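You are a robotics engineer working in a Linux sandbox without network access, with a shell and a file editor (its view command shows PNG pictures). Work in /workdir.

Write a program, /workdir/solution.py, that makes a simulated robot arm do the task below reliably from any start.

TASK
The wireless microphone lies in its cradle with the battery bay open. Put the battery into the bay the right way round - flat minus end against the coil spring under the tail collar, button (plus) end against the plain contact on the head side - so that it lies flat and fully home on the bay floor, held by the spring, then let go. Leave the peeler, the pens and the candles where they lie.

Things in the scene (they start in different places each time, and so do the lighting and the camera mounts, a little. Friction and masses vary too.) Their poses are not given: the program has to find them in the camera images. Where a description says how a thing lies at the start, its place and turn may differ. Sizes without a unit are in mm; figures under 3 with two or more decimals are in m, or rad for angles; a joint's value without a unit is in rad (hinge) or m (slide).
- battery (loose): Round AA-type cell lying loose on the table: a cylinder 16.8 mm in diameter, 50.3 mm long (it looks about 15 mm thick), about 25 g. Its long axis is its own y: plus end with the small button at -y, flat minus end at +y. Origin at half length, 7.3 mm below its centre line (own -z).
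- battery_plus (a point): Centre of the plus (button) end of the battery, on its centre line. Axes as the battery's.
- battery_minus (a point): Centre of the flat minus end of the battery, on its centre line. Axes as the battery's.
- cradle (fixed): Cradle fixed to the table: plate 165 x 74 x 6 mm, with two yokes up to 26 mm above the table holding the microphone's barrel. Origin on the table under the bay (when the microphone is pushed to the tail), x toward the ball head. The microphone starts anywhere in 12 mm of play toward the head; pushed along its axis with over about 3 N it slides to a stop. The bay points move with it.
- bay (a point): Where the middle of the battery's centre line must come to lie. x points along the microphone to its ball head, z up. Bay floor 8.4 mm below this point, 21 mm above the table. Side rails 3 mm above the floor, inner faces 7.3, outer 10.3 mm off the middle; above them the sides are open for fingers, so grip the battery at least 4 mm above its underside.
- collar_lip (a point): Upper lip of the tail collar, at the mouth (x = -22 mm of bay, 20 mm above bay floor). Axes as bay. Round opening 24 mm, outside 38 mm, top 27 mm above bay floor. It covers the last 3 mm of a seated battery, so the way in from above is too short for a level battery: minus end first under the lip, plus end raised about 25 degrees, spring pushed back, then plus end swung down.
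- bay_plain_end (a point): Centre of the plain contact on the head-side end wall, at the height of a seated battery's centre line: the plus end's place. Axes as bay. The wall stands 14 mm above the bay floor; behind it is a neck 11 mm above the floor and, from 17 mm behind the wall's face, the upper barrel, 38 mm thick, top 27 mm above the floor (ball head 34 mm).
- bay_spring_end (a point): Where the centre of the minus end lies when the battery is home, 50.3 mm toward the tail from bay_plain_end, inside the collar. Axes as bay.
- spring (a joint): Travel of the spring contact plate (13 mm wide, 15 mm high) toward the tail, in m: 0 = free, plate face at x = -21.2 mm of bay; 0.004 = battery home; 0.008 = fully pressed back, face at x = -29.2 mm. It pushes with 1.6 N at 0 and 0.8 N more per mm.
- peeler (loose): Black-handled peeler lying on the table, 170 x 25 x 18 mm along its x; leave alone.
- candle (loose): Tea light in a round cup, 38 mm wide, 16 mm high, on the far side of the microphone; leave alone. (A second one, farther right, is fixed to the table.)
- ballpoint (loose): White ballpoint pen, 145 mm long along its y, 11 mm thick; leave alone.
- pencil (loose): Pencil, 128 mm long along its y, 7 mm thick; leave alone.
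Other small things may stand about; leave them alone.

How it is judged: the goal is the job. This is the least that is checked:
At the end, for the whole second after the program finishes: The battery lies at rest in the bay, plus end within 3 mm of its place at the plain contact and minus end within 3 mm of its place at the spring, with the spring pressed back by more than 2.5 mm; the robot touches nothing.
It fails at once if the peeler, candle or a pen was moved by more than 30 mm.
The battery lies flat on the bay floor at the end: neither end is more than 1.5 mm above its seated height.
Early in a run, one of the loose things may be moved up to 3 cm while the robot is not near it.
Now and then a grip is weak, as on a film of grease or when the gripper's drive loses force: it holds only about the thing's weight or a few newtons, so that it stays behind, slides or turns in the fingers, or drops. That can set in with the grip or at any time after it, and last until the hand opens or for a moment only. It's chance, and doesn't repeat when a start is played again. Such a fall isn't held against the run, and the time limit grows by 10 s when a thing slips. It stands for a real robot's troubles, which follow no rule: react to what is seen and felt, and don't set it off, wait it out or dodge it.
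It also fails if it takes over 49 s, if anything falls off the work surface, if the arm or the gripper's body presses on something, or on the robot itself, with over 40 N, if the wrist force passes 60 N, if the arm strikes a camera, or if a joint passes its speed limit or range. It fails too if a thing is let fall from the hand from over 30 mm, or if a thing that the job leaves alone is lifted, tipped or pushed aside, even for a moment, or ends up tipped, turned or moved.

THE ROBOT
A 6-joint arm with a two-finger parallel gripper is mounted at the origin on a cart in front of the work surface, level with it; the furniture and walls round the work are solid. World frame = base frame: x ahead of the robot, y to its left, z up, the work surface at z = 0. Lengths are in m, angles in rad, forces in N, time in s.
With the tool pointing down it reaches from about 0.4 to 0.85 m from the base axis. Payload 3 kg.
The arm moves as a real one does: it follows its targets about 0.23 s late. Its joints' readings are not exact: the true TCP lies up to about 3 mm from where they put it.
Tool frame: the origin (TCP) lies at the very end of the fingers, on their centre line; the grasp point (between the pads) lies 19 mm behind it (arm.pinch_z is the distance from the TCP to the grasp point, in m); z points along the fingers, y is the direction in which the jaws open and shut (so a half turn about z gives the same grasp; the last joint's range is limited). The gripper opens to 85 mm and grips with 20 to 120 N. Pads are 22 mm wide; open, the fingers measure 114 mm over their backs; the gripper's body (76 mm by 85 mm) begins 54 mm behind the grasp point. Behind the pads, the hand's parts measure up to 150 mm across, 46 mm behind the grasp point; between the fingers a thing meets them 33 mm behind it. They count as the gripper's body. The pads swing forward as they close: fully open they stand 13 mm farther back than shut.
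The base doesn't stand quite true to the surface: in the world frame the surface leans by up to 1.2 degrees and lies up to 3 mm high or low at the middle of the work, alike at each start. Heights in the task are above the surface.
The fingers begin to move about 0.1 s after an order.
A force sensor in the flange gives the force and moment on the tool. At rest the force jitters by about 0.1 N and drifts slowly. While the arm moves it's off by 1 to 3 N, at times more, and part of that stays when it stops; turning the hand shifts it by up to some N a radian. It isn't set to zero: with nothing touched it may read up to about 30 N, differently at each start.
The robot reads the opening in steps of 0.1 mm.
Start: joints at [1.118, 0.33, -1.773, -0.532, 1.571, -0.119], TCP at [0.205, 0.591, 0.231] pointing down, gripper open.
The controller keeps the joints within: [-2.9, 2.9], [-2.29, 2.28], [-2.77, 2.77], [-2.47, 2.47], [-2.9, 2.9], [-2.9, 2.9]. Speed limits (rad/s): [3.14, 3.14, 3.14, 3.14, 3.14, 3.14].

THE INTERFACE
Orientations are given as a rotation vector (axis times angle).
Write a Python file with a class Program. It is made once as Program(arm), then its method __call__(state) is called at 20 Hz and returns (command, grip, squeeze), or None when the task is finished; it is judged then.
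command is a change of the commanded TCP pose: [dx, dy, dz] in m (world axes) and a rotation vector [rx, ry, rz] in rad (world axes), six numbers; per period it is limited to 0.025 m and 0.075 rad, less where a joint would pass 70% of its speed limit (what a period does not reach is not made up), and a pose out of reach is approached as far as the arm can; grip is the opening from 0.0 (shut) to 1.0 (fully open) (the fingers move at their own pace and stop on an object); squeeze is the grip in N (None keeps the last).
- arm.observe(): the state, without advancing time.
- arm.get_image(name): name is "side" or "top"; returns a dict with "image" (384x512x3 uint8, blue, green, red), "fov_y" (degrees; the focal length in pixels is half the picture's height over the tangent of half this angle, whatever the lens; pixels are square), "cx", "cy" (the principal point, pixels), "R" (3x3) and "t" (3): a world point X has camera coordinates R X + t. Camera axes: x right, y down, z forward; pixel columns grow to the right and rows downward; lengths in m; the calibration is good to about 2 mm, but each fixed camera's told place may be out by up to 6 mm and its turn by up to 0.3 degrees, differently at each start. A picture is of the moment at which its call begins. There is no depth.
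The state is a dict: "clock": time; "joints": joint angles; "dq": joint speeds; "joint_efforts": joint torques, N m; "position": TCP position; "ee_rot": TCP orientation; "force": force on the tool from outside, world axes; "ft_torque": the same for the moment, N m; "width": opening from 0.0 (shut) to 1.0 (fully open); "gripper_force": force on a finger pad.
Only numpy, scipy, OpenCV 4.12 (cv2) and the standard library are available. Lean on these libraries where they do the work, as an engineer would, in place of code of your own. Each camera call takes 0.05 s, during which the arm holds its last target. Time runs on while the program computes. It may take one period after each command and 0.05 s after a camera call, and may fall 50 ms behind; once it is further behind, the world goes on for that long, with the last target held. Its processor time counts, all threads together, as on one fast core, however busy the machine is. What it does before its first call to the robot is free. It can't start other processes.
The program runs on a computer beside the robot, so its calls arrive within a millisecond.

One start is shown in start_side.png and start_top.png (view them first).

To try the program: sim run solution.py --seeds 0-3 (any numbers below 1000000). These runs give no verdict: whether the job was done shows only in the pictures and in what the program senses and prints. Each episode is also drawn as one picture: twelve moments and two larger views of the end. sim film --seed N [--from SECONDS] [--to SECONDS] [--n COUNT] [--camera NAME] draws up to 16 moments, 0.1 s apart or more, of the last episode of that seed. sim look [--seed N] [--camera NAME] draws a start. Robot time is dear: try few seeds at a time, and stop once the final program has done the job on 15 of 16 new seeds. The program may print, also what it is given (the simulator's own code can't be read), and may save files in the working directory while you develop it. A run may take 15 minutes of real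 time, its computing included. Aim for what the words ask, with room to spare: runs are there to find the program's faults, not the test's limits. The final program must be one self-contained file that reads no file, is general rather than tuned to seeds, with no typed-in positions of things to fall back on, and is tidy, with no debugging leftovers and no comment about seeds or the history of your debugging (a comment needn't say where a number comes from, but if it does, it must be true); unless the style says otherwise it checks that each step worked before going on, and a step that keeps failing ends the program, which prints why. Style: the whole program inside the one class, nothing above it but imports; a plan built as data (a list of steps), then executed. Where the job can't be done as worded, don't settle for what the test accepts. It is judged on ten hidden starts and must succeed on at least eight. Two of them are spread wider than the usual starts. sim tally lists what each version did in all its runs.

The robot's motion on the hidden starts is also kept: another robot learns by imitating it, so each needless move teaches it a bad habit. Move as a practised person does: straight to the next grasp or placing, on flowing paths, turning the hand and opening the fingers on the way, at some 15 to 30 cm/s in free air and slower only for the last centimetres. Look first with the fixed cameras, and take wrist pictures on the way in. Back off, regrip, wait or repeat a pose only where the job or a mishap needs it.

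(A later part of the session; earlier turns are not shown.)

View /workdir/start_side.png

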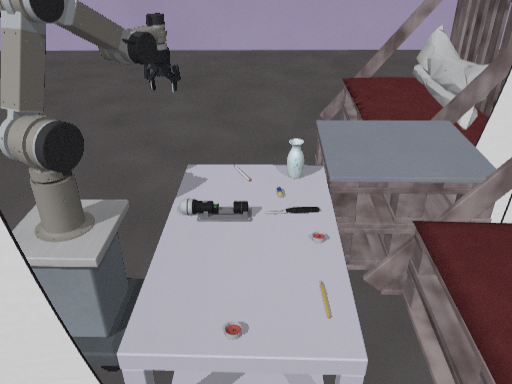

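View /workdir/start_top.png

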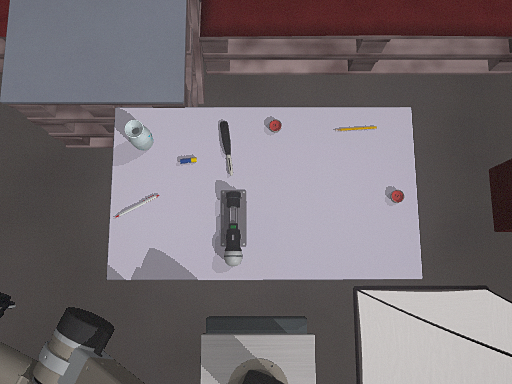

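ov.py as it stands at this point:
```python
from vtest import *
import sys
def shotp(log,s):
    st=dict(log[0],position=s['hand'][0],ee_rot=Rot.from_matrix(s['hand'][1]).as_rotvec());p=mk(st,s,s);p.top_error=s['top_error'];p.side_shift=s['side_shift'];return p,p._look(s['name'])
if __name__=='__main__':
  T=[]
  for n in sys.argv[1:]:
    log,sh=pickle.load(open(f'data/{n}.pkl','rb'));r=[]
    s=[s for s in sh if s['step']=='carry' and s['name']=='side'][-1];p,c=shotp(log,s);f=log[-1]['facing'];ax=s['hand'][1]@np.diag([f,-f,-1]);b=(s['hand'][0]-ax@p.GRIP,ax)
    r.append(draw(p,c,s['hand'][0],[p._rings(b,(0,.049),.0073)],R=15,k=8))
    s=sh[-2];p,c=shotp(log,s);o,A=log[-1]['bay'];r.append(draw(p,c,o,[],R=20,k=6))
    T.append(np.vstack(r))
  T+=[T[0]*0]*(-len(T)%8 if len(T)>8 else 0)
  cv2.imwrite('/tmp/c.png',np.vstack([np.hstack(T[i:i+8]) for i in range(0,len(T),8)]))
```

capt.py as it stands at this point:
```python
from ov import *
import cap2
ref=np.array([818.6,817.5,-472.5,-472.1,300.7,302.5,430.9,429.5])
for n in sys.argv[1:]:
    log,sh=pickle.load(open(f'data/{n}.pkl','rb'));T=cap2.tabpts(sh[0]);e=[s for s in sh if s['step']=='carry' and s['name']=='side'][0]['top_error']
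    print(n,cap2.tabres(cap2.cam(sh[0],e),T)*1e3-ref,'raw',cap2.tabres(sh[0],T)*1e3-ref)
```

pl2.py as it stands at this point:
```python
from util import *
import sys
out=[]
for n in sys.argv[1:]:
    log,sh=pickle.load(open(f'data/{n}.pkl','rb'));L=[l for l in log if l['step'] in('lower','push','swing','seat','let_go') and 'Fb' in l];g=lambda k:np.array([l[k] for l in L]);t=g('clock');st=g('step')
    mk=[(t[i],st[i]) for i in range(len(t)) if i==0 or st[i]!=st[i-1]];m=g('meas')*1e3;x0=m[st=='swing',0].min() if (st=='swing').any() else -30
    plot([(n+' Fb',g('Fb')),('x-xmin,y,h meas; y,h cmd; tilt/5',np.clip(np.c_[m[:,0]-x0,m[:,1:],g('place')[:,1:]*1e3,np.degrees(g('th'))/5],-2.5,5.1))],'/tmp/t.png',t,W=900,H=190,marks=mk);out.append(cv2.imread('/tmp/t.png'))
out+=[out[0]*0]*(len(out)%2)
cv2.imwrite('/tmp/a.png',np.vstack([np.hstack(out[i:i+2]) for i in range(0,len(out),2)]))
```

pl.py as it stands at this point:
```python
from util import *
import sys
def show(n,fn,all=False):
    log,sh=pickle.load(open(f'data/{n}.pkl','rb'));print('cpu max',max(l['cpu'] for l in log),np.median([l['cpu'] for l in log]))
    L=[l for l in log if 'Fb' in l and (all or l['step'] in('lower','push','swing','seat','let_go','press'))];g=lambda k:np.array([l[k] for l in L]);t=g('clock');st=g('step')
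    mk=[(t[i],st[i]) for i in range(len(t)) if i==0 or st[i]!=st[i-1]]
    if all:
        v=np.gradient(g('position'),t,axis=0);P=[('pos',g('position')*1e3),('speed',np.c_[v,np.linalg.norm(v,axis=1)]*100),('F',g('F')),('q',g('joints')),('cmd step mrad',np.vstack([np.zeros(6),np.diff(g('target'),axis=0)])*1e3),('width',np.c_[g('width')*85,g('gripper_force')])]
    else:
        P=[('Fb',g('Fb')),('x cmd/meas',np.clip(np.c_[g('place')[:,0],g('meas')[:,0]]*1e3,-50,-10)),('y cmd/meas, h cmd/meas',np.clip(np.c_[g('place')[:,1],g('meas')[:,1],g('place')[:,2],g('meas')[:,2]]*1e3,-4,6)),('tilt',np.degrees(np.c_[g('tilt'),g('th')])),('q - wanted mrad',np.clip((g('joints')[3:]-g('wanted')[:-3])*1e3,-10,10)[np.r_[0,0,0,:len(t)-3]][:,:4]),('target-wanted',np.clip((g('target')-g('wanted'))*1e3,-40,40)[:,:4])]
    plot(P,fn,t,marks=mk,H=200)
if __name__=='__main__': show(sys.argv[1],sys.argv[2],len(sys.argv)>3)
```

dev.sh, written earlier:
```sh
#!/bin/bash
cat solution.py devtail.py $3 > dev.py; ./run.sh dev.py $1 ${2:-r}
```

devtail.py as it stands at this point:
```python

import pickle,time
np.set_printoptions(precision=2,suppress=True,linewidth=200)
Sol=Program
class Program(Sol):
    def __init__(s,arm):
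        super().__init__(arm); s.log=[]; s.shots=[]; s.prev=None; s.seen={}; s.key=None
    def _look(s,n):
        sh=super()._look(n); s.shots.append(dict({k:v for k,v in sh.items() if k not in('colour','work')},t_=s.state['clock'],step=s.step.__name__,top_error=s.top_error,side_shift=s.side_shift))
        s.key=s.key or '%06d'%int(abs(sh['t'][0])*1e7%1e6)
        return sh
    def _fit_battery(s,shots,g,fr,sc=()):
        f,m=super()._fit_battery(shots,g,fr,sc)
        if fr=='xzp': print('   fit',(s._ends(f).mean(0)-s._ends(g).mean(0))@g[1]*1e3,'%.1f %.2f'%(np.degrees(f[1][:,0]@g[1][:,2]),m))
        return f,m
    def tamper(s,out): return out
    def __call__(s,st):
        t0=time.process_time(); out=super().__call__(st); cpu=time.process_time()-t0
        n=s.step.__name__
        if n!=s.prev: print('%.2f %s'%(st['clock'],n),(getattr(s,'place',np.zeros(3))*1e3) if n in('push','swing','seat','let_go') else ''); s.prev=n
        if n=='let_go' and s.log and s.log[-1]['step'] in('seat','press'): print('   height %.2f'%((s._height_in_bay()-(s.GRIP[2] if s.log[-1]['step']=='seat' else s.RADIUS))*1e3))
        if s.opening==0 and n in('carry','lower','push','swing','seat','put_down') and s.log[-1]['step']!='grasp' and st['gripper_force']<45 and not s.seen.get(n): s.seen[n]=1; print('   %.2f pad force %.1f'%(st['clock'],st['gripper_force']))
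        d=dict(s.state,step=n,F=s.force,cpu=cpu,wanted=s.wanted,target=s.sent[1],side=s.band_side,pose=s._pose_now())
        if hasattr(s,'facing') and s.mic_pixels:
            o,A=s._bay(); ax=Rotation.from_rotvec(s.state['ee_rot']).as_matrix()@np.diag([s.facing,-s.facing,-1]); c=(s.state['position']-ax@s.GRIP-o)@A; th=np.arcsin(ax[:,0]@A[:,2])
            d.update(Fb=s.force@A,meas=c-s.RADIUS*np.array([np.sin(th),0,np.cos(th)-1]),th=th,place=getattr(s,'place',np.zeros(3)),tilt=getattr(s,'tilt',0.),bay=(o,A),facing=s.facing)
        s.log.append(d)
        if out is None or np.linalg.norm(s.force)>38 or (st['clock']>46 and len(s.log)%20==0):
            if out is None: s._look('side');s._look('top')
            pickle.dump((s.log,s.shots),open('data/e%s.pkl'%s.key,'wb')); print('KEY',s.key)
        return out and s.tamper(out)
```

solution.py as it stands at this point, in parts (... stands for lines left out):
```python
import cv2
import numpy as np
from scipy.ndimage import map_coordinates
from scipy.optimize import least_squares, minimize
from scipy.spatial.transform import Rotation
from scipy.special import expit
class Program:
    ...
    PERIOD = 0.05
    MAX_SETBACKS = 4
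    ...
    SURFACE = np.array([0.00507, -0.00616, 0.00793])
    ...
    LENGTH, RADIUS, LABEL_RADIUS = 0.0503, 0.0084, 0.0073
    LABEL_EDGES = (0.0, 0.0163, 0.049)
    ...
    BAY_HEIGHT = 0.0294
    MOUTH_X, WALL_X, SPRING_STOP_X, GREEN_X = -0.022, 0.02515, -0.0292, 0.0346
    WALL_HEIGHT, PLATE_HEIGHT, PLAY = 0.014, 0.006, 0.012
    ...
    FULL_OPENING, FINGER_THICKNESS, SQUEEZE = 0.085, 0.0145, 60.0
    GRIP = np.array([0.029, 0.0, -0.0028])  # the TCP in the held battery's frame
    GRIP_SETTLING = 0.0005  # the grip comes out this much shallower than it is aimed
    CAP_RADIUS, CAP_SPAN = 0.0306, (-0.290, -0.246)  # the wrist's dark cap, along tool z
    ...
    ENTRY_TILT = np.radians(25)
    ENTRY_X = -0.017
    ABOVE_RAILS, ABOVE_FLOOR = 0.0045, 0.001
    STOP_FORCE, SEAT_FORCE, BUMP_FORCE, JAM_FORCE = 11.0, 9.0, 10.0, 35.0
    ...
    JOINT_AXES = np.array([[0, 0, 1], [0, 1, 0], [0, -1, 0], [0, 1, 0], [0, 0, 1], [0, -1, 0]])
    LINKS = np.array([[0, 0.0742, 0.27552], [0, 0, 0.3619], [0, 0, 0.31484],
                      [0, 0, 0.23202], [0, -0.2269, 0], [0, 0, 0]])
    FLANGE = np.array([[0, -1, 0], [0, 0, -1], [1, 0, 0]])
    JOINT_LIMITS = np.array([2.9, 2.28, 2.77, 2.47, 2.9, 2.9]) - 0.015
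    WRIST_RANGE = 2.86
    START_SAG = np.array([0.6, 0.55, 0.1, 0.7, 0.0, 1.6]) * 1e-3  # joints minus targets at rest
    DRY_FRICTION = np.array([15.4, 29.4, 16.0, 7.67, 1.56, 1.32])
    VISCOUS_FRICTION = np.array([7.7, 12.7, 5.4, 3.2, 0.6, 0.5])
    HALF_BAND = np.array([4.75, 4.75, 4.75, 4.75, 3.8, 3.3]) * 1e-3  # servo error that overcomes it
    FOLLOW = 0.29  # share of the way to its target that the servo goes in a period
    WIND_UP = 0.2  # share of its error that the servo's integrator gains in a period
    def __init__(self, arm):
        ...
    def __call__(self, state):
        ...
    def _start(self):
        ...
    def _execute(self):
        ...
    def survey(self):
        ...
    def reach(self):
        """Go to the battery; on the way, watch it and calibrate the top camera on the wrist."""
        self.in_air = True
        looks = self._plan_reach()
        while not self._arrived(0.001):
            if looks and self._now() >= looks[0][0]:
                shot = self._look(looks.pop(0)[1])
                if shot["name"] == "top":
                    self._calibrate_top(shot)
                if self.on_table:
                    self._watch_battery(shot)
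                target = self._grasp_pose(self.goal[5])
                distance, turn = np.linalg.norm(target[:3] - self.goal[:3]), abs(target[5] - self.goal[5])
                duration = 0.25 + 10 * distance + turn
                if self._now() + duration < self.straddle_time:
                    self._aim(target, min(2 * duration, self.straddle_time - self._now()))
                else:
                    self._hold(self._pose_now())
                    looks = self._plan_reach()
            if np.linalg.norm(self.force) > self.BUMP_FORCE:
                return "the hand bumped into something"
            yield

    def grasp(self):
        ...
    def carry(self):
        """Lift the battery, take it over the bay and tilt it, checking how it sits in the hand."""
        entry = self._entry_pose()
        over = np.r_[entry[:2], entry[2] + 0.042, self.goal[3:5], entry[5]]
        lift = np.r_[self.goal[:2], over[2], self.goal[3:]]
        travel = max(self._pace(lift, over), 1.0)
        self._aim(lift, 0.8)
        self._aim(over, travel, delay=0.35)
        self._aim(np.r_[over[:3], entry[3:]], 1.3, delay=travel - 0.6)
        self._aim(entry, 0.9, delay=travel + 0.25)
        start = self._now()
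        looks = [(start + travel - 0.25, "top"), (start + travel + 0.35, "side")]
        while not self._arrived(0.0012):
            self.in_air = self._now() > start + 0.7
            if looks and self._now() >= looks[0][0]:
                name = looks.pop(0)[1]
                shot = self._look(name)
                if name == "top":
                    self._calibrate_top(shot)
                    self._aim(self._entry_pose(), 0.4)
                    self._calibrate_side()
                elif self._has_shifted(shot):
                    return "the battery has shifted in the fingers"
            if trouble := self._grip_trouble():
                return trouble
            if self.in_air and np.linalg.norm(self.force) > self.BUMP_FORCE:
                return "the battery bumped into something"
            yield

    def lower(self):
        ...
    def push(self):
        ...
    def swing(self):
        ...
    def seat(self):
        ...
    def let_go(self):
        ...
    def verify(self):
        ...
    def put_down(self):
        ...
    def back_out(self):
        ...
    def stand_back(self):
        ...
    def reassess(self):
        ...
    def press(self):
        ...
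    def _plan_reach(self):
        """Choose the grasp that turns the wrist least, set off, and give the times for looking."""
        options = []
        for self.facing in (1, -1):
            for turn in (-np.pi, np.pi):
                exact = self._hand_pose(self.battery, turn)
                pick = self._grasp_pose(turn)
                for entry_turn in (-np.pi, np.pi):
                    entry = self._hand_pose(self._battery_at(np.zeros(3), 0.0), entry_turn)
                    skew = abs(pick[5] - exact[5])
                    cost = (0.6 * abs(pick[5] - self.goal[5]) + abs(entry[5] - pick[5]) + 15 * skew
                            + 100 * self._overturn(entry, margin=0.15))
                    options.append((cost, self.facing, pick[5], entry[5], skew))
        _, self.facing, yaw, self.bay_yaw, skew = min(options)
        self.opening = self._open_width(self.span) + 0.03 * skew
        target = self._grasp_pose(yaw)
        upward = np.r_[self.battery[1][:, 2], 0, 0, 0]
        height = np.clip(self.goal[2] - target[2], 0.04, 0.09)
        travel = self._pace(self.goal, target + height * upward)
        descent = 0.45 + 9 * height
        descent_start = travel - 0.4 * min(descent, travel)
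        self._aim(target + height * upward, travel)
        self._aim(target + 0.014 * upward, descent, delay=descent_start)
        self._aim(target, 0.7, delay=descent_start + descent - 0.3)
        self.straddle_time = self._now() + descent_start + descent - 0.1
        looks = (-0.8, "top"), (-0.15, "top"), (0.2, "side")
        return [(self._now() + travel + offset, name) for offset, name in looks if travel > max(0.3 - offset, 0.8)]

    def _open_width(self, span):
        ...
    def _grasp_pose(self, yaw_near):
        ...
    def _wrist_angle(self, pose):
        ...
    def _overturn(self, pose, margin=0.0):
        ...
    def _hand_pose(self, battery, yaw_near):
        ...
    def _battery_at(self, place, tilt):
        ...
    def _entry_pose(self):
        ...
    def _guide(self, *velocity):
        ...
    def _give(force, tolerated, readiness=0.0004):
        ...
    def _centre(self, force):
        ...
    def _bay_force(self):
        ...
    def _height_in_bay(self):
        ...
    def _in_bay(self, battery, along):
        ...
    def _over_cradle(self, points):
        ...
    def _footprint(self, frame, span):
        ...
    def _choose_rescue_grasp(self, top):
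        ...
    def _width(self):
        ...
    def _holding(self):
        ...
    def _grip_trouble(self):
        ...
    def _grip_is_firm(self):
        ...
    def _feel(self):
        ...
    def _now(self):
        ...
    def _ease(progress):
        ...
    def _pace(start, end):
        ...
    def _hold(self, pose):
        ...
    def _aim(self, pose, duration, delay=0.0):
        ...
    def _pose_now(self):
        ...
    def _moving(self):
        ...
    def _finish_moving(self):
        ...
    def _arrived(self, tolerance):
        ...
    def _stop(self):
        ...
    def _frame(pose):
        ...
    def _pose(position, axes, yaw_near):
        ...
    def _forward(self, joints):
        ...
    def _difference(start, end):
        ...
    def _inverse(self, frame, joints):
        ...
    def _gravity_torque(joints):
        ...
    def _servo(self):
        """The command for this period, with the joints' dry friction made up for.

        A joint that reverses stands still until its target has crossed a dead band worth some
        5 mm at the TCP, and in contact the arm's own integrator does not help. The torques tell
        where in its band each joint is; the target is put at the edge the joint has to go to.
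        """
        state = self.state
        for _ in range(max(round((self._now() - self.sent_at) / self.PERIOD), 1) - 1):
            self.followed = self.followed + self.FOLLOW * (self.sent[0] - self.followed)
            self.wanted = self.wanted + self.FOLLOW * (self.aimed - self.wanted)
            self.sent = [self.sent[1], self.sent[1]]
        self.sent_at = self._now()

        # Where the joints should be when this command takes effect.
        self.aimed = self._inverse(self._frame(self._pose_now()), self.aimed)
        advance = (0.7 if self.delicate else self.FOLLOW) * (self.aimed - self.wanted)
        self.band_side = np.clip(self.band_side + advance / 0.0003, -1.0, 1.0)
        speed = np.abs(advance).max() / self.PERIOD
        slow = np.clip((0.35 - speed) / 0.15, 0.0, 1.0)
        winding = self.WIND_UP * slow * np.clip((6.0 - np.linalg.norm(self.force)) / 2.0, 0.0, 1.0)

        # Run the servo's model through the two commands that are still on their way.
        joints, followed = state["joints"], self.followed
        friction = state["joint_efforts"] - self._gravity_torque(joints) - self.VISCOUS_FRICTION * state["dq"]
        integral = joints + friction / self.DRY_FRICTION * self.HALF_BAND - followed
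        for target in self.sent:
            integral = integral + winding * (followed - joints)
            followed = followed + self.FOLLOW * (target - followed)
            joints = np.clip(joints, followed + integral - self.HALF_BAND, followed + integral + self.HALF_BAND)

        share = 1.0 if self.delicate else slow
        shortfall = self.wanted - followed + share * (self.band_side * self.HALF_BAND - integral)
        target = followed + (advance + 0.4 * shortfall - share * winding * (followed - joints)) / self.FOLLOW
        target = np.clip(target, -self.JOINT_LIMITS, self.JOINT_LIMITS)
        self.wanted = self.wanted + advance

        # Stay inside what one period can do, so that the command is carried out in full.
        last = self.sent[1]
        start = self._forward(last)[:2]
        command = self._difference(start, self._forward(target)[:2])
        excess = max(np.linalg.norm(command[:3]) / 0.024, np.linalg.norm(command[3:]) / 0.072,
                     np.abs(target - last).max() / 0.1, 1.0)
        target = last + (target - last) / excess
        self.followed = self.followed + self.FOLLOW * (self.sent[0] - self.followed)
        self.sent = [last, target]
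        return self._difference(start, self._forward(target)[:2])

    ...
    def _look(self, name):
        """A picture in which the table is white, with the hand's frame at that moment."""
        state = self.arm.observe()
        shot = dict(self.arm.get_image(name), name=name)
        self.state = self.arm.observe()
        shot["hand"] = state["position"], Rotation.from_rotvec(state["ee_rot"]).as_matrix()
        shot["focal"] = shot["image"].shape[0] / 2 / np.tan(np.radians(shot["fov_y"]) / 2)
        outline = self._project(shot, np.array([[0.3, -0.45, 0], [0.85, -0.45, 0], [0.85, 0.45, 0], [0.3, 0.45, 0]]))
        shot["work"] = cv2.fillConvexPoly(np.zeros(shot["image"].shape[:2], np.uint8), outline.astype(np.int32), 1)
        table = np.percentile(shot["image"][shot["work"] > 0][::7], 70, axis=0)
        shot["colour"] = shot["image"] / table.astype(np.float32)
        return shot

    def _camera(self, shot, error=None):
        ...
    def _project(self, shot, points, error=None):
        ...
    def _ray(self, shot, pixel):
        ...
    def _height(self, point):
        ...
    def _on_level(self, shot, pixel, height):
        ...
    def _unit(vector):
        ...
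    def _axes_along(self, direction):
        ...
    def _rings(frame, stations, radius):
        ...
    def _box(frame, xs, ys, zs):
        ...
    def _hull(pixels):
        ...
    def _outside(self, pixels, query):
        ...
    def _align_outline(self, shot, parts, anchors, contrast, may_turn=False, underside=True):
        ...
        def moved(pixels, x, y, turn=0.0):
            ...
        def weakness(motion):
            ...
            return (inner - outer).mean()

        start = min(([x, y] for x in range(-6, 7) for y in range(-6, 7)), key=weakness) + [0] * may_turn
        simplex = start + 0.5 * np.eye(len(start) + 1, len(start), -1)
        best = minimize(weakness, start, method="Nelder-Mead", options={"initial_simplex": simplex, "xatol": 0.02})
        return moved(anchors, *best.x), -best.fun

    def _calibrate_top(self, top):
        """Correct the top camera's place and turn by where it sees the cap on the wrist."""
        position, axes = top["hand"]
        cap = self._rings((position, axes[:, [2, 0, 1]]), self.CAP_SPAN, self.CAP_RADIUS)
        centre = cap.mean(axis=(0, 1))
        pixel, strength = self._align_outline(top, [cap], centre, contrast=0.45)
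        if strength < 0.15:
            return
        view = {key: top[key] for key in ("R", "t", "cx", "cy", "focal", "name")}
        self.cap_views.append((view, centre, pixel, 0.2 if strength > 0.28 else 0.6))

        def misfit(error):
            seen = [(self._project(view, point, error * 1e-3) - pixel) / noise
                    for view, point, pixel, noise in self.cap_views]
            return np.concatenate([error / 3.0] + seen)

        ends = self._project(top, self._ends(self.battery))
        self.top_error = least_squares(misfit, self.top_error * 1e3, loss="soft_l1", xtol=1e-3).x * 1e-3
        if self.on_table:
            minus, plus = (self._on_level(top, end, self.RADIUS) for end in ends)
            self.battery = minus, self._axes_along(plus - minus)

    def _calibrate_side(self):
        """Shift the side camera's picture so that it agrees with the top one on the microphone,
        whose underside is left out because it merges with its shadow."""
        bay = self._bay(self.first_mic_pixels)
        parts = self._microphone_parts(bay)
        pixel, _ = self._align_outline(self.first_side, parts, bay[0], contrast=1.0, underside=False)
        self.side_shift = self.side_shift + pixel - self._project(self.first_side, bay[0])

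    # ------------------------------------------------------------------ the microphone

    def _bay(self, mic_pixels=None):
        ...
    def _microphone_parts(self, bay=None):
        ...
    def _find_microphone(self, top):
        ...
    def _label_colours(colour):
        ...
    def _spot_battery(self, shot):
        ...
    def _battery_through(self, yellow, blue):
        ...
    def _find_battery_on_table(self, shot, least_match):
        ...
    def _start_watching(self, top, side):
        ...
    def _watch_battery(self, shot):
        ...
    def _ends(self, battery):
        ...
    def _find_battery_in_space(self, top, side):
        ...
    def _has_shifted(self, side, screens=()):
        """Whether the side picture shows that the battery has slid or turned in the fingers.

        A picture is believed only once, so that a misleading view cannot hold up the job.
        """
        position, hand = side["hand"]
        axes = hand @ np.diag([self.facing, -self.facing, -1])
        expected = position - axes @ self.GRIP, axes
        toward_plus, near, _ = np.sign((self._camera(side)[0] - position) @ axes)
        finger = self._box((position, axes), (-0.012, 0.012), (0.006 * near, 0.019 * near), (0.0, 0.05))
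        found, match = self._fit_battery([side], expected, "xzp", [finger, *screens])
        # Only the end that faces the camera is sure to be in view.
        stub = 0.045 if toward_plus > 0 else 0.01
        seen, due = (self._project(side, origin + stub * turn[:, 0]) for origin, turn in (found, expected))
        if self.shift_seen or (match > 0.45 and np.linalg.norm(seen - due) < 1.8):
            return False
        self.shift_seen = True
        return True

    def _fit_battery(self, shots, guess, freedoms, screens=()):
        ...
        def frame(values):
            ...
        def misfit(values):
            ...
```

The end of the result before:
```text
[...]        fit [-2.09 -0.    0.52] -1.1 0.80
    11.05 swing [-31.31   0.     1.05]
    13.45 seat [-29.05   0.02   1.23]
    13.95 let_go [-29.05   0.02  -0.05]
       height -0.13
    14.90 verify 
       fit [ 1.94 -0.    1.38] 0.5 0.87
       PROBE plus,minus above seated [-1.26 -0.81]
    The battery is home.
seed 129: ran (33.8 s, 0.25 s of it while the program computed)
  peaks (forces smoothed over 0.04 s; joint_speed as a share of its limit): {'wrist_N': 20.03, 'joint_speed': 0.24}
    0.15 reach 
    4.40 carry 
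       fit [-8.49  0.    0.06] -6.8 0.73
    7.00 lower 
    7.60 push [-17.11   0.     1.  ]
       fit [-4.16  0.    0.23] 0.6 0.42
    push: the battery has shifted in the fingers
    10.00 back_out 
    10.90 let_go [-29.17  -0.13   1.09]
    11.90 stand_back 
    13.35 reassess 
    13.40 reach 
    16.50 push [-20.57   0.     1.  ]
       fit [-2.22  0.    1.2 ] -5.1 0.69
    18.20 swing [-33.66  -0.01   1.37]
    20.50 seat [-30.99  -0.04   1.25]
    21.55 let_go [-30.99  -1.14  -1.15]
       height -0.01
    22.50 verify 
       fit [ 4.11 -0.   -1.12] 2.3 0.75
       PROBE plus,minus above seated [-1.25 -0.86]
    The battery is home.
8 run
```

```bash
cd /workdir; python3 - <<'E'
from ov import *
T=[]
for n in('r_102','r_129','r_120','r_117'):
  log,sh=pickle.load(open(f'data/{n}.pkl','rb'));U=[]
  for s in sh:
    if s['step'] in('carry','push') and s['name']=='side' and len(U)<2:
        p,c=shotp(log,s);l=[l for l in log if l['clock']>=s['t_']-.06][0];f=p.facing=l['facing'];ax=s['hand'][1]@np.diag([f,-f,-1]);g=(s['hand'][0]-ax@p.GRIP,ax)
        view=p._unit(p._camera(c)[0]-s['hand'][0])@ax;near=np.sign(view[1]);fin=[p._box((s['hand'][0],ax),(-0.012,0.012),(0.006*near,0.019*near),(0.0,0.05))]
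        if s['step']=='push': o,A=l['bay'];fin+=p._microphone_parts((o+A[:,0]*(l['place'][0]+.0292),A))[:1]
        F,m=p._fit_battery([c],g,'xzp',fin);k=.045 if view[0]>0 else .01
        print(n,s['step'],view,np.linalg.norm(p._project(c,F[0]+k*F[1][:,0])-p._project(c,g[0]+k*g[1][:,0])),m,s['top_error']*1e3,s['side_shift'])
        U.append(draw(p,c,s['hand'][0],[p._rings(g,(0,.049),.0073)]+fin,R=20,k=10))
  T.append(np.vstack(U))
cv2.imwrite('/tmp/c.png',np.hstack(T))
E
python3 capt.py r_102 r_129 r_120 r_117 r_103 r_125; python3 pl2.py r_120 r_129 r_106 r_103
```

View /tmp/c.png

View /tmp/a.png

```text
r_102 carry [-0.42  0.61  0.67] 1.411817115858961 0.8139886727573042 [-1.77 -1.54 -5.86  2.25 -3.08 -0.7 ] [-0.69  3.  ]
r_102 push [-0.26  0.58  0.77] 0.7727161660247697 0.23731178836979386 [-1.77 -1.54 -5.86  2.25 -3.08 -0.7 ] [-0.69  3.  ]
r_129 carry [0.82 0.47 0.33] 1.4768882751435142 0.7285248637238498 [ 2.59 -0.79 -1.12 -1.28 -0.98 -1.05] [-2.31 -0.02]
r_129 push [0.83 0.53 0.2 ] 0.8619076177240756 0.41787527322962137 [ 2.59 -0.79 -1.12 -1.28 -0.98 -1.05] [-2.31 -0.02]
r_120 carry [-0.27  0.69  0.67] 0.9507316450289468 0.8761251487922705 [ 1.08  0.6   9.46 -1.23  0.78 -1.82] [-3.25  0.72]
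r_120 push [-0.07  0.68  0.73] 1.193591023347257 0.6360046005726764 [ 1.08  0.6   9.46 -1.23  0.78 -1.82] [-3.25  0.72]
r_117 carry [0.34 0.83 0.44] 0.5717517993371092 0.9193341832651392 [ 1.29 -1.87 -1.88 -1.48 -3.16  1.15] [ 1.67 -1.  ]
r_117 push [0.4  0.83 0.38] 0.44157358959848697 0.8676909818742043 [ 1.29 -1.87 -1.88 -1.48 -3.16  1.15] [ 1.67 -1.  ]
plane [ 5.07 -6.16  7.93] [ 0.02 -0.04  0.01 -0.1   0.12  0.06 -0.07]
r_102 [-1.3   1.57  1.15 -0.19  2.9   0.37 -2.49 -0.64] raw [6.08 9.04 5.18 3.73 8.2  4.82 5.12 7.73]
r_129 [ 0.46  5.06 -2.3  -4.47  3.81 -0.24 -2.54 -0.04] raw [-4.04  1.22 -0.04 -2.9  -0.1  -5.02 -0.32  2.5 ]
r_120 [ 2.56  6.06 -7.51 -8.15  2.25  0.38 -3.37 -2.09] raw [-4.39  0.55 -5.36 -6.88  0.38 -2.67 -8.27 -6.46]
r_117 [-2.46 -1.02 -2.06 -2.77 -1.05 -1.7  -3.27 -3.13] raw [-4.97 -4.78  4.18  3.51 -4.78 -5.05  4.09  3.76]
r_103 [ 1.38  1.32 -1.48 -1.31  0.79  0.75 -1.42 -0.8 ] raw [-0.59  0.11 14.97 13.66  1.75 -0.88 11.36 13.37]
r_125 [-1.4   2.19 -0.81 -2.55  1.29 -1.61 -1.29  0.41] raw [-5.45 -1.49 -0.75 -3.01 -3.44 -6.86  0.67  2.45]
```

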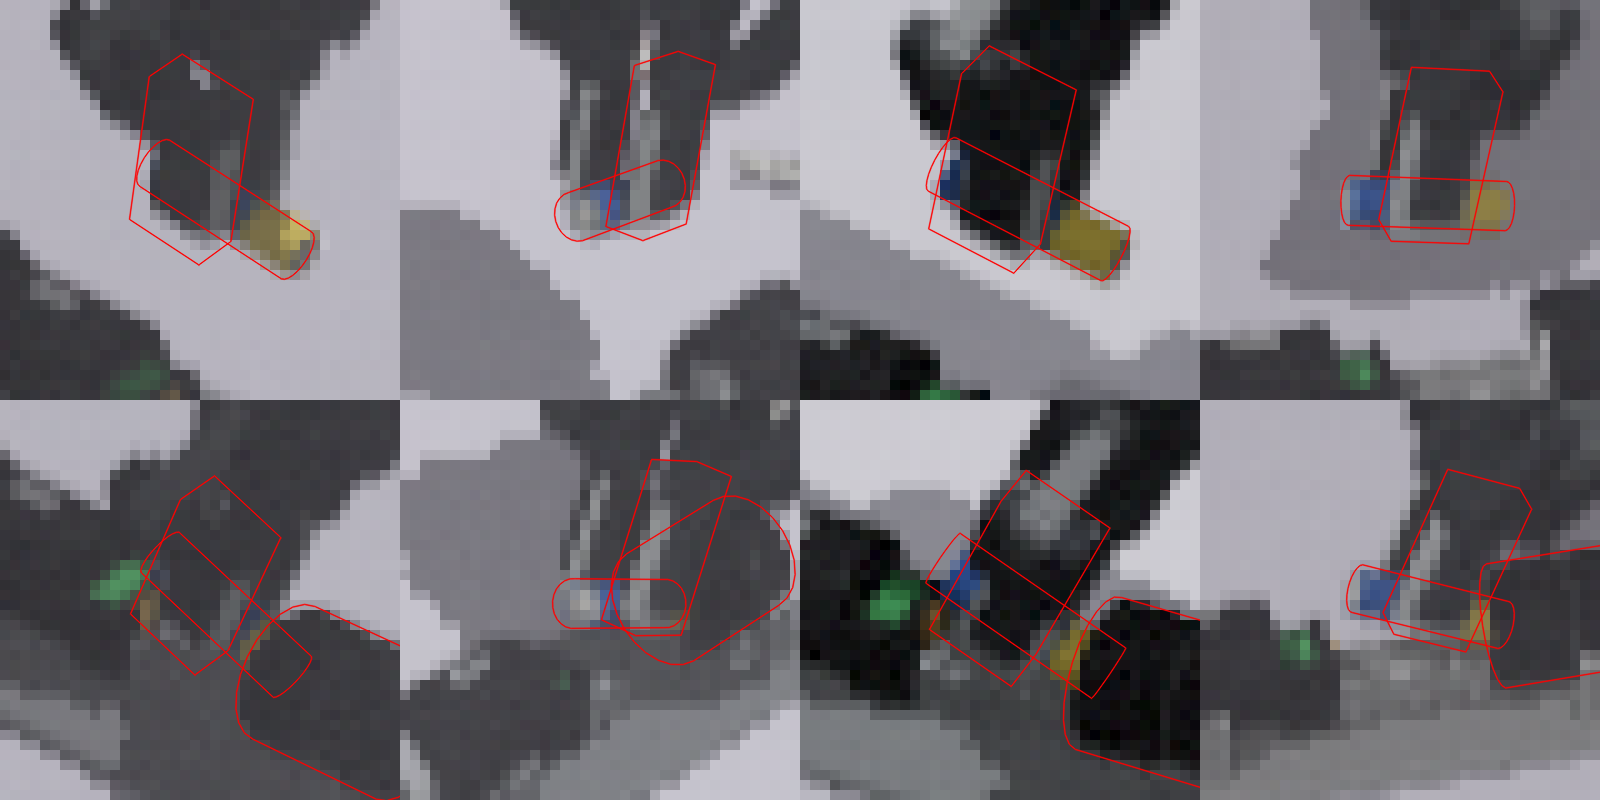

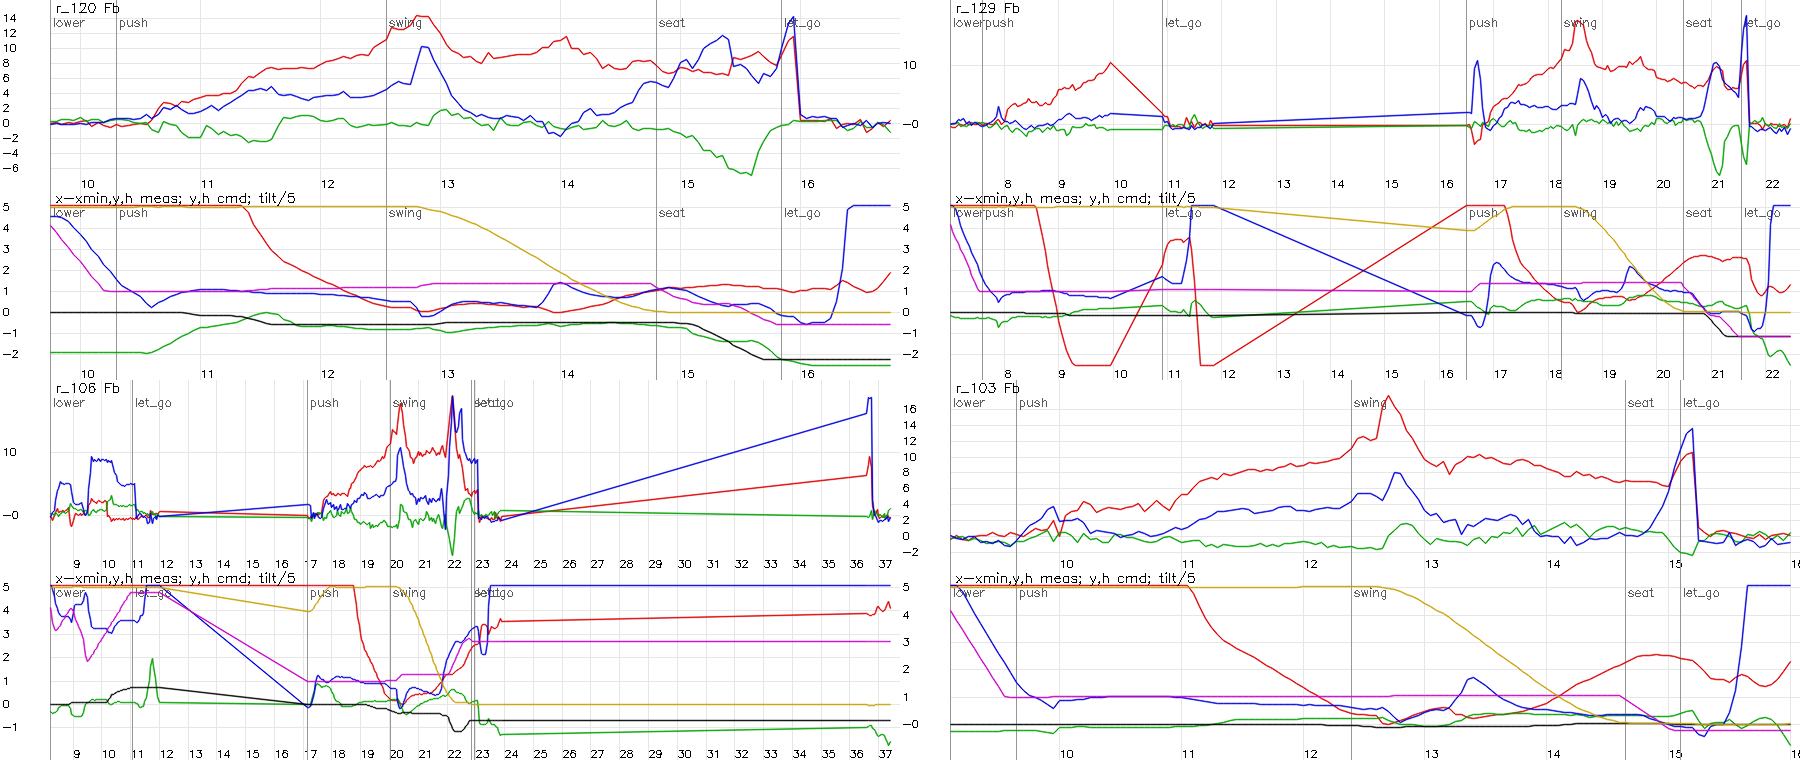

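```bash
cd /workdir; python3 cap3.py r_102 r_129 r_120 r_117 r_103 r_125 r_105 r_106 r_{0..6} 2>&1 | grep -E "r_(102|129|120|117|103|125)"; python3 - <<'E'
s=open('solution.py').read()
def rep(a,b,n=1):
    global s
    assert s.count(a)==n,(s.count(a),a); s=s.replace(a,b)
rep('''        if self.shift_seen or (match > 0.45 and np.linalg.norm(seen - due) < 1.8):
            return False
        self.shift_seen = True
        return True
''','''        # In the open, not finding the battery is a sign too; behind screens it may just be hidden.
        shifted = np.linalg.norm(seen - due) > 1.8 if match > (0.6 if screens else 0.35) else not screens
        if shifted and not self.shift_seen:
            self.shift_seen = True
            return True
        return False
''')
rep('(start + travel - 0.25, "top"), (start + travel + 0.35, "side")','(start + travel, "top"), (start + travel + 0.4, "side")')
rep('''        share = 1.0 if self.delicate else slow
''','''        # A joint that has come to rest beyond its place with nothing touched has to turn back.
        if np.linalg.norm(self.force) < 2.5:
            astray = self.wanted - joints
            self.band_side = self.band_side + np.where(np.abs(astray) > 0.001, 0.4 * np.sign(astray), 0.0)
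        self.band_side = np.clip(self.band_side + advance / 0.0003, -1.0, 1.0)

        share = 1.0 if self.delicate else slow
''')
rep('''        self.band_side = np.clip(self.band_side + advance / 0.0003, -1.0, 1.0)
        speed''','''        speed''')
open('solution.py','w').write(s)
E
```

View /tmp/c.png

```text
r_102 [-0.53  0.07] str 0.19 tilt 1 [ 0.22 -0.17 -0.09] [0.36 0.47 0.44]
r_102 [-0.31 -0.14] str 0.18 tilt 0 [ 0.12 -0.1  -0.1 ] [0.49 0.37 0.38]
r_102 [0.22 0.02] str 0.38 tilt 1 [-0.04 -0.25 -0.01] [ 0.45 -0.05  0.35]
r_102 [0.2  0.06] str 0.37 tilt 3 [-0.07 -0.21 -0.03] [0.55 0.02 0.4 ]
r_102 [-0.04 -0.01] str 0.39 tilt 15 [-0.08 -0.21 -0.05] [ 0.54 -0.18  0.38]
r_129 [-0.12 -0.16] str 0.27 tilt 1 [ 0.17 -0.21 -0.07] [0.4  0.34 0.42]
r_129 [-0.01  0.18] str 0.38 tilt 0 [ 0.09 -0.11 -0.08] [0.5  0.23 0.37]
r_129 [-0.06  0.03] str 0.36 tilt 1 [ 0.07 -0.21  0.06] [0.53 0.17 0.34]
r_129 [0.05 0.06] str 0.41 tilt 2 [ 0.1  -0.18 -0.01] [0.5  0.25 0.41]
r_129 [0.06 0.1 ] str 0.37 tilt 15 [ 0.1  -0.21 -0.05] [0.62 0.14 0.39]
r_120 [ 0.19 -0.09] str 0.20 tilt 1 [ 0.09 -0.12 -0.06] [0.36 0.38 0.41]
r_120 [0.19 0.08] str 0.24 tilt 1 [ 0.05 -0.04 -0.06] [0.42 0.32 0.38]
r_120 [-1.91  0.34] str 0.33 tilt 1 [ 0.03 -0.23 -0.  ] [ 0.49 -0.14  0.35]
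r_117 [-0.49  0.17] str 0.23 tilt 0 [ 0.14 -0.24 -0.1 ] [0.28 0.46 0.44]
r_117 [ 0.09 -0.27] str 0.31 tilt 1 [ 0.08 -0.17 -0.1 ] [0.36 0.32 0.38]
r_117 [-0.09 -0.14] str 0.28 tilt 1 [ 0.01 -0.06 -0.03] [0.46 0.03 0.36]
r_103 [-0.14  0.07] str 0.16 tilt 0 [ 0.14 -0.24 -0.05] [0.33 0.35 0.42]
r_103 [0.39 0.19] str 0.34 tilt 0 [ 0.05 -0.15 -0.08] [0.4  0.21 0.38]
r_103 [-0.3  -0.38] str 0.35 tilt 1 [ 0.01 -0.12 -0.  ] [ 0.44 -0.15  0.36]
r_125 [-0.02 -0.04] str 0.16 tilt 0 [ 0.22 -0.15 -0.07] [0.49 0.4  0.41]
r_125 [ 0.01 -0.08] str 0.24 tilt 0 [ 0.08 -0.08 -0.07] [0.6  0.32 0.37]
r_125 [0.1  0.08] str 0.39 tilt 2 [-0.06 -0.15 -0.04] [0.6  0.07 0.35]
```

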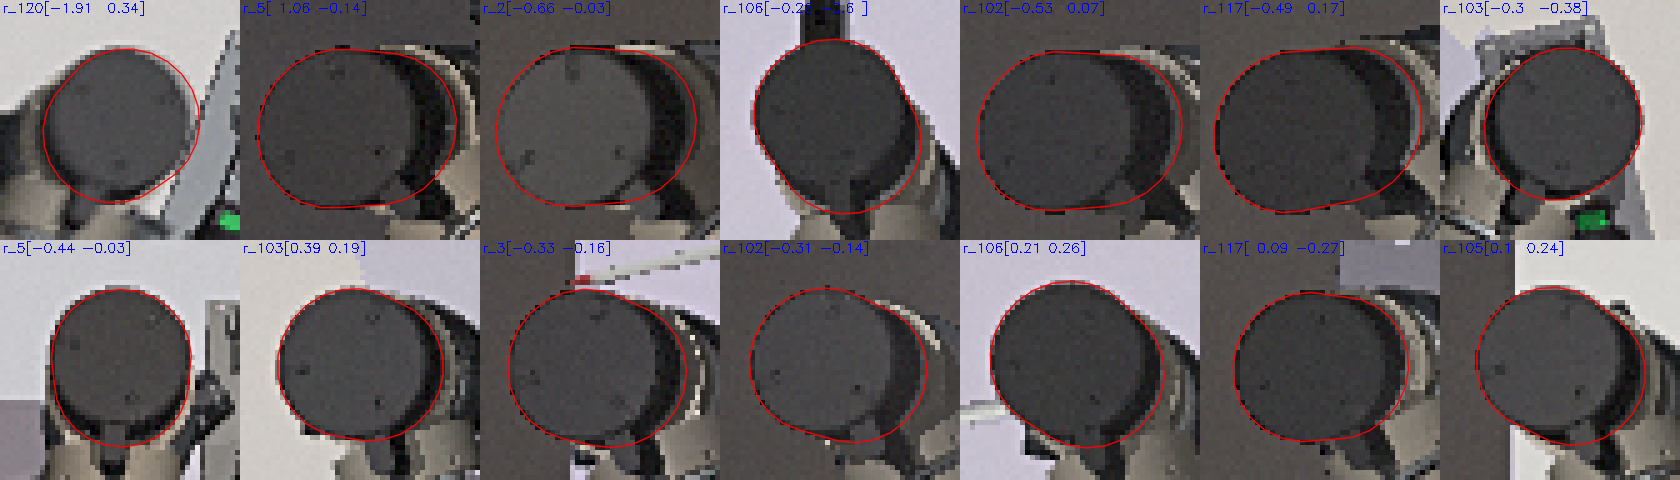

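```bash
cd /workdir; python3 - <<'E'
s=open('solution.py').read()
def rep(a,b,n=1):
    global s
    assert s.count(a)==n,(s.count(a),a); s=s.replace(a,b)
rep('(start + travel, "top"), (start + travel + 0.4, "side")','(start + travel + 0.25, "top"), (start + travel + 0.55, "side")')
rep('looks = (-0.8, "top"), (-0.15, "top"), (0.2, "side")','looks = (-0.8, "top"), (-0.2, "top"), (0.1, "side"), (0.25, "top")')
rep('''        shot["focal"] =''','''        shot["twist"] = self._forward(state["joints"])[2] @ state["dq"]
        shot["focal"] =''')
i=s.index("    def _calibrate_top");j=s.index("    def _calibrate_side")
s=s[:i]+'''    def _calibrate_top(self, top):
        """Correct the top camera's place and turn by where it sees the cap on the wrist.

        Motion blur makes the cap trail a little, so that delay is estimated as well.
        """
        position, axes = top["hand"]
        cap = self._rings((position, axes[:, [2, 0, 1]]), self.CAP_SPAN, self.CAP_RADIUS)
        centre = cap.mean(axis=(0, 1))
        pixel, strength = self._align_outline(top, [cap], centre, contrast=0.45)
        if strength < 0.15:
            return
        velocity = top["twist"][:3] + np.cross(top["twist"][3:], centre - position)
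        self.cap_views.append((top, centre, velocity, pixel, 0.2 if strength > 0.28 else 0.6))

        def misfit(values):
            error, delay = values[:6] * 1e-3, values[6] * 1e-3
            seen = [(self._project(shot, point - delay * speed, error) - found) / noise
                    for shot, point, speed, found, noise in self.cap_views]
            return np.concatenate([values / [3, 3, 3, 2.5, 2.5, 2.5, 6]] + seen)

        ends = self._project(top, self._ends(self.battery))
        self.top_error = least_squares(misfit, np.zeros(7), xtol=1e-3, max_nfev=4).x[:6] * 1e-3
        if self.on_table:
            minus, plus = (self._on_level(top, end, self.RADIUS) for end in ends)
            self.battery = minus, self._axes_along(plus - minus)

'''+s[j:]
rep('''                duration = 0.25 + 10 * distance + turn
                if self._now() + duration < self.straddle_time:
                    self._aim(target, min(2 * duration, self.straddle_time - self._now()))''','''                time_left = self.straddle_time - self._now()
                if (distance < 0.003 and turn < 0.1) or 0.25 + 10 * distance + turn < time_left:
                    self._aim(target, np.clip(time_left, 0.25, 0.8))''')
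open('solution.py','w').write(s)
E
sed -i 's/^Sol=Program/Sol=Program/' devtail.py; ./dev.sh 102,120,129,200,201,202,203,204 r | grep -v -e drawn -e KEY -e printed -e survey -e grasp; python3 capt.py r_{102,120,129,200,201,202,203,204}; python3 pl.py r_200 /tmp/b.png all
```

View /tmp/b.png

```text
seed 102: ran (20.1 s)
  peaks (forces smoothed over 0.04 s; joint_speed as a share of its limit): {'wrist_N': 23.06, 'joint_speed': 0.33}
    0.15 reach 
    3.90 carry 
       fit [-2.2  -0.    1.44] 1.0 0.88
    8.00 lower 
    8.60 push [-17.11   0.     1.  ]
       8.95 pad force 32.1
       fit [-0.82  0.    1.03] 2.1 0.52
    11.15 swing [-39.04   0.09   1.07]
    13.45 seat [-36.71   0.22   1.04]
    13.65 let_go [-36.71   0.22   0.63]
       height 0.81
    14.65 verify 
       fit [-3.1  -0.    1.87] 0.3 0.81
    verify: the floor was not felt where it should be
    14.70 press 
    17.85 let_go [-36.71   0.22   0.63]
       height -0.52
    The battery is home.
seed 120: ran (17.25 s)
  peaks (forces smoothed over 0.04 s; joint_speed as a share of its limit): {'wrist_N': 18.06, 'joint_speed': 0.37}
    0.15 reach 
    4.90 carry 
       fit [-2.27  0.   -0.01] -3.6 0.88
    9.25 lower 
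    9.80 push [-17.11   0.     1.  ]
       fit [-2.04 -0.    0.74] -2.7 0.67
    11.95 swing [-35.65   0.02   1.09]
    14.25 seat [-33.51   0.03   1.14]
    14.75 let_go [-33.51   0.03  -0.08]
       height -0.16
    15.75 verify 
       fit [1.92 0.   0.45] 0.2 0.89
    The battery is home.
seed 129: ran (30.35 s, 0.25 s of it while the program computed)
  peaks (forces smoothed over 0.04 s; joint_speed as a share of its limit): {'wrist_N': 20.28, 'joint_speed': 0.24}
    0.15 reach 
    4.40 carry 
       5.25 pad force 17.8
       fit [-2.36 -0.   -1.14] -1.4 0.41
    7.05 lower 
    lower: the battery does not go between the rails
    9.90 let_go [-17.    -0.28   4.3 ]
    10.90 stand_back 
    12.35 reassess 
    12.40 reach 
    15.50 push [-17.29   0.     1.  ]
       fit [-2.77  0.    1.26] -4.7 0.68
    17.95 swing [-41.04  -0.03   1.09]
    20.25 seat [-38.45  -0.04   0.98]
    21.45 let_go [-38.45  -1.11  -1.74]
       height -0.39
    22.45 verify 
       fit [0.33 0.   1.86] -9.4 0.75
    verify: the battery is not seen lying in the bay
    22.50 stand_back 
    23.95 reassess 
    24.00 press 
    28.09 let_go [-26.94   0.     0.  ]
       height -0.58
    The battery is home.
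seed 200: ran (16.15 s)
  peaks (forces smoothed over 0.04 s; joint_speed as a share of its limit): {'wrist_N': 17.64, 'joint_speed': 0.36}
    0.15 reach 
    4.25 carry 
       4.50 pad force 12.2
       fit [-1.76 -0.    1.37] -0.2 0.82
    8.20 lower 
       8.20 pad force 10.5
    8.75 push [-17.11   0.     1.  ]
       8.75 pad force 10.5
       fit [-1.57  0.    1.23] -3.5 0.85
    11.00 swing [-37.82  -0.01   1.  ]
    13.35 seat [-35.64   0.02   1.09]
    13.70 let_go [-35.64   0.02   0.24]
       height 0.50
    14.65 verify 
       fit [ 2.41 -0.    1.46] -0.6 0.83
    The battery is home.
seed 201: ran (24.64 s, 0.14 s of it while the program computed)
  peaks (forces smoothed over 0.04 s; joint_speed as a share of its limit): {'wrist_N': 17.44, 'joint_speed': 0.34}
    0.15 reach 
    5.05 carry 
       5.30 pad force 6.2
    carry: the battery has slid out of the pads
    5.45 put_down 
    8.05 let_go [0. 0. 0.]
    9.05 stand_back 
    10.35 reassess 
    10.40 reach 
    13.39 carry 
       fit [1.35 0.   0.83] 0.4 0.82
    16.29 lower 
    16.84 push [-17.11   0.     1.  ]
       fit [1.11 0.   0.47] -0.4 0.79
    19.49 swing [-40.65   0.01   1.  ]
    21.79 seat [-38.61   0.39   1.02]
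    22.19 let_go [-38.61   0.39   0.03]
       height 0.03
    23.14 verify 
       fit [3.97 0.   1.66] -0.7 0.86
    The battery is home.
seed 202: ran (16.5 s)
  peaks (forces smoothed over 0.04 s; joint_speed as a share of its limit): {'wrist_N': 19.43, 'joint_speed': 0.49}
    0.15 reach 
    5.00 carry 
       fit [-1.51  0.    1.52] 1.6 0.88
    8.45 lower 
    9.00 push [-17.11   0.     1.  ]
       fit [-3.03 -0.    8.59] -25.0 0.91
    11.20 swing [-33.99  -0.05   1.  ]
    13.50 seat [-31.38   0.14   1.04]
    14.00 let_go [-31.38   0.14  -0.18]
       height -0.08
    15.00 verify 
       fit [1.29 0.   0.46] 2.2 0.87
    The battery is home.
seed 203: ran (17.9 s)
  peaks (forces smoothed over 0.04 s; joint_speed as a share of its limit): {'wrist_N': 17.76, 'joint_speed': 0.41}
    0.15 reach 
    4.75 carry 
       fit [0.13 0.   1.13] 0.2 0.89
    10.05 lower 
    10.60 push [-17.11   0.     1.  ]
       fit [0.1  0.   0.66] -0.7 0.78
    12.70 swing [-35.6    0.08   1.04]
    15.00 seat [-33.24   0.2    1.05]
    15.45 let_go [-33.24   0.2   -0.02]
       height -0.03
    16.40 verify 
       fit [ 4.28 -0.    1.  ] 0.6 0.87
    The battery is home.
seed 204: ran (18.05 s, 0.05 s of it while the program computed)
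  peaks (forces smoothed over 0.04 s; joint_speed as a share of its limit): {'wrist_N': 18.46, 'joint_speed': 0.47}
    0.15 reach 
    6.00 carry 
       fit [-1.79  0.    2.  ] 0.4 0.86
    10.40 lower 
    11.00 push [-17.11   0.     1.  ]
       fit [-2.9  -0.    1.82] -0.3 0.90
    12.80 swing [-28.58  -0.01   1.09]
    15.15 seat [-26.29   0.09   1.15]
    15.60 let_go [-26.29   0.09  -0.04]
       height -0.14
    16.55 verify 
       fit [1.05 0.   1.51] 1.0 0.90
    The battery is home.
8 run
plane [ 5.07 -6.16  7.93] [ 0.02 -0.04  0.01 -0.1   0.12  0.06 -0.07]
r_102 [-1.4   1.13  0.7  -0.56  1.82 -0.5  -1.56  0.14] raw [6.08 9.04 5.18 3.73 8.2  4.82 5.12 7.73]
r_120 [ 1.44  5.26 -4.02 -4.87  3.15  0.8  -3.04 -1.45] raw [-4.39  0.55 -5.36 -6.88  0.38 -2.67 -8.27 -6.46]
r_129 [ 0.14  2.29 -2.23 -3.22  1.69 -0.13 -2.07 -0.94] raw [-4.04  1.22 -0.04 -2.9  -0.1  -5.02 -0.32  2.5 ]
r_200 [ 1.6   3.34 -2.61 -3.09  1.69  0.09 -1.29 -0.25] raw [-4.58 -1.41 -4.44 -5.81 -2.79 -5.53 -4.25 -2.75]
r_201 [ 1.01  0.98 -0.19 -0.17  0.64  0.34 -0.18  0.33] raw [-1.14 -0.06  5.54  4.69  0.56 -1.19  3.33  4.64]
r_202 [ 0.33  0.78 -0.72 -0.5   0.74  0.7  -0.48 -0.01] raw [ 3.36  7.42 -1.68 -3.06  5.62  2.26 -0.77  1.85]
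r_203 [-1.35  0.47 -0.2  -1.43 -0.16 -1.08 -1.54  0.01] raw [-3.55 -0.42 11.46  8.85 -0.37 -3.59  8.45 11.25]
r_204 [ 0.41  1.47  1.39  1.1   2.65  1.11 -1.74 -0.3 ] raw [ 3.79  5.21 -2.08 -2.23  5.75  4.18 -4.53 -2.94]
cpu max 0.07076754500000004 0.0
```

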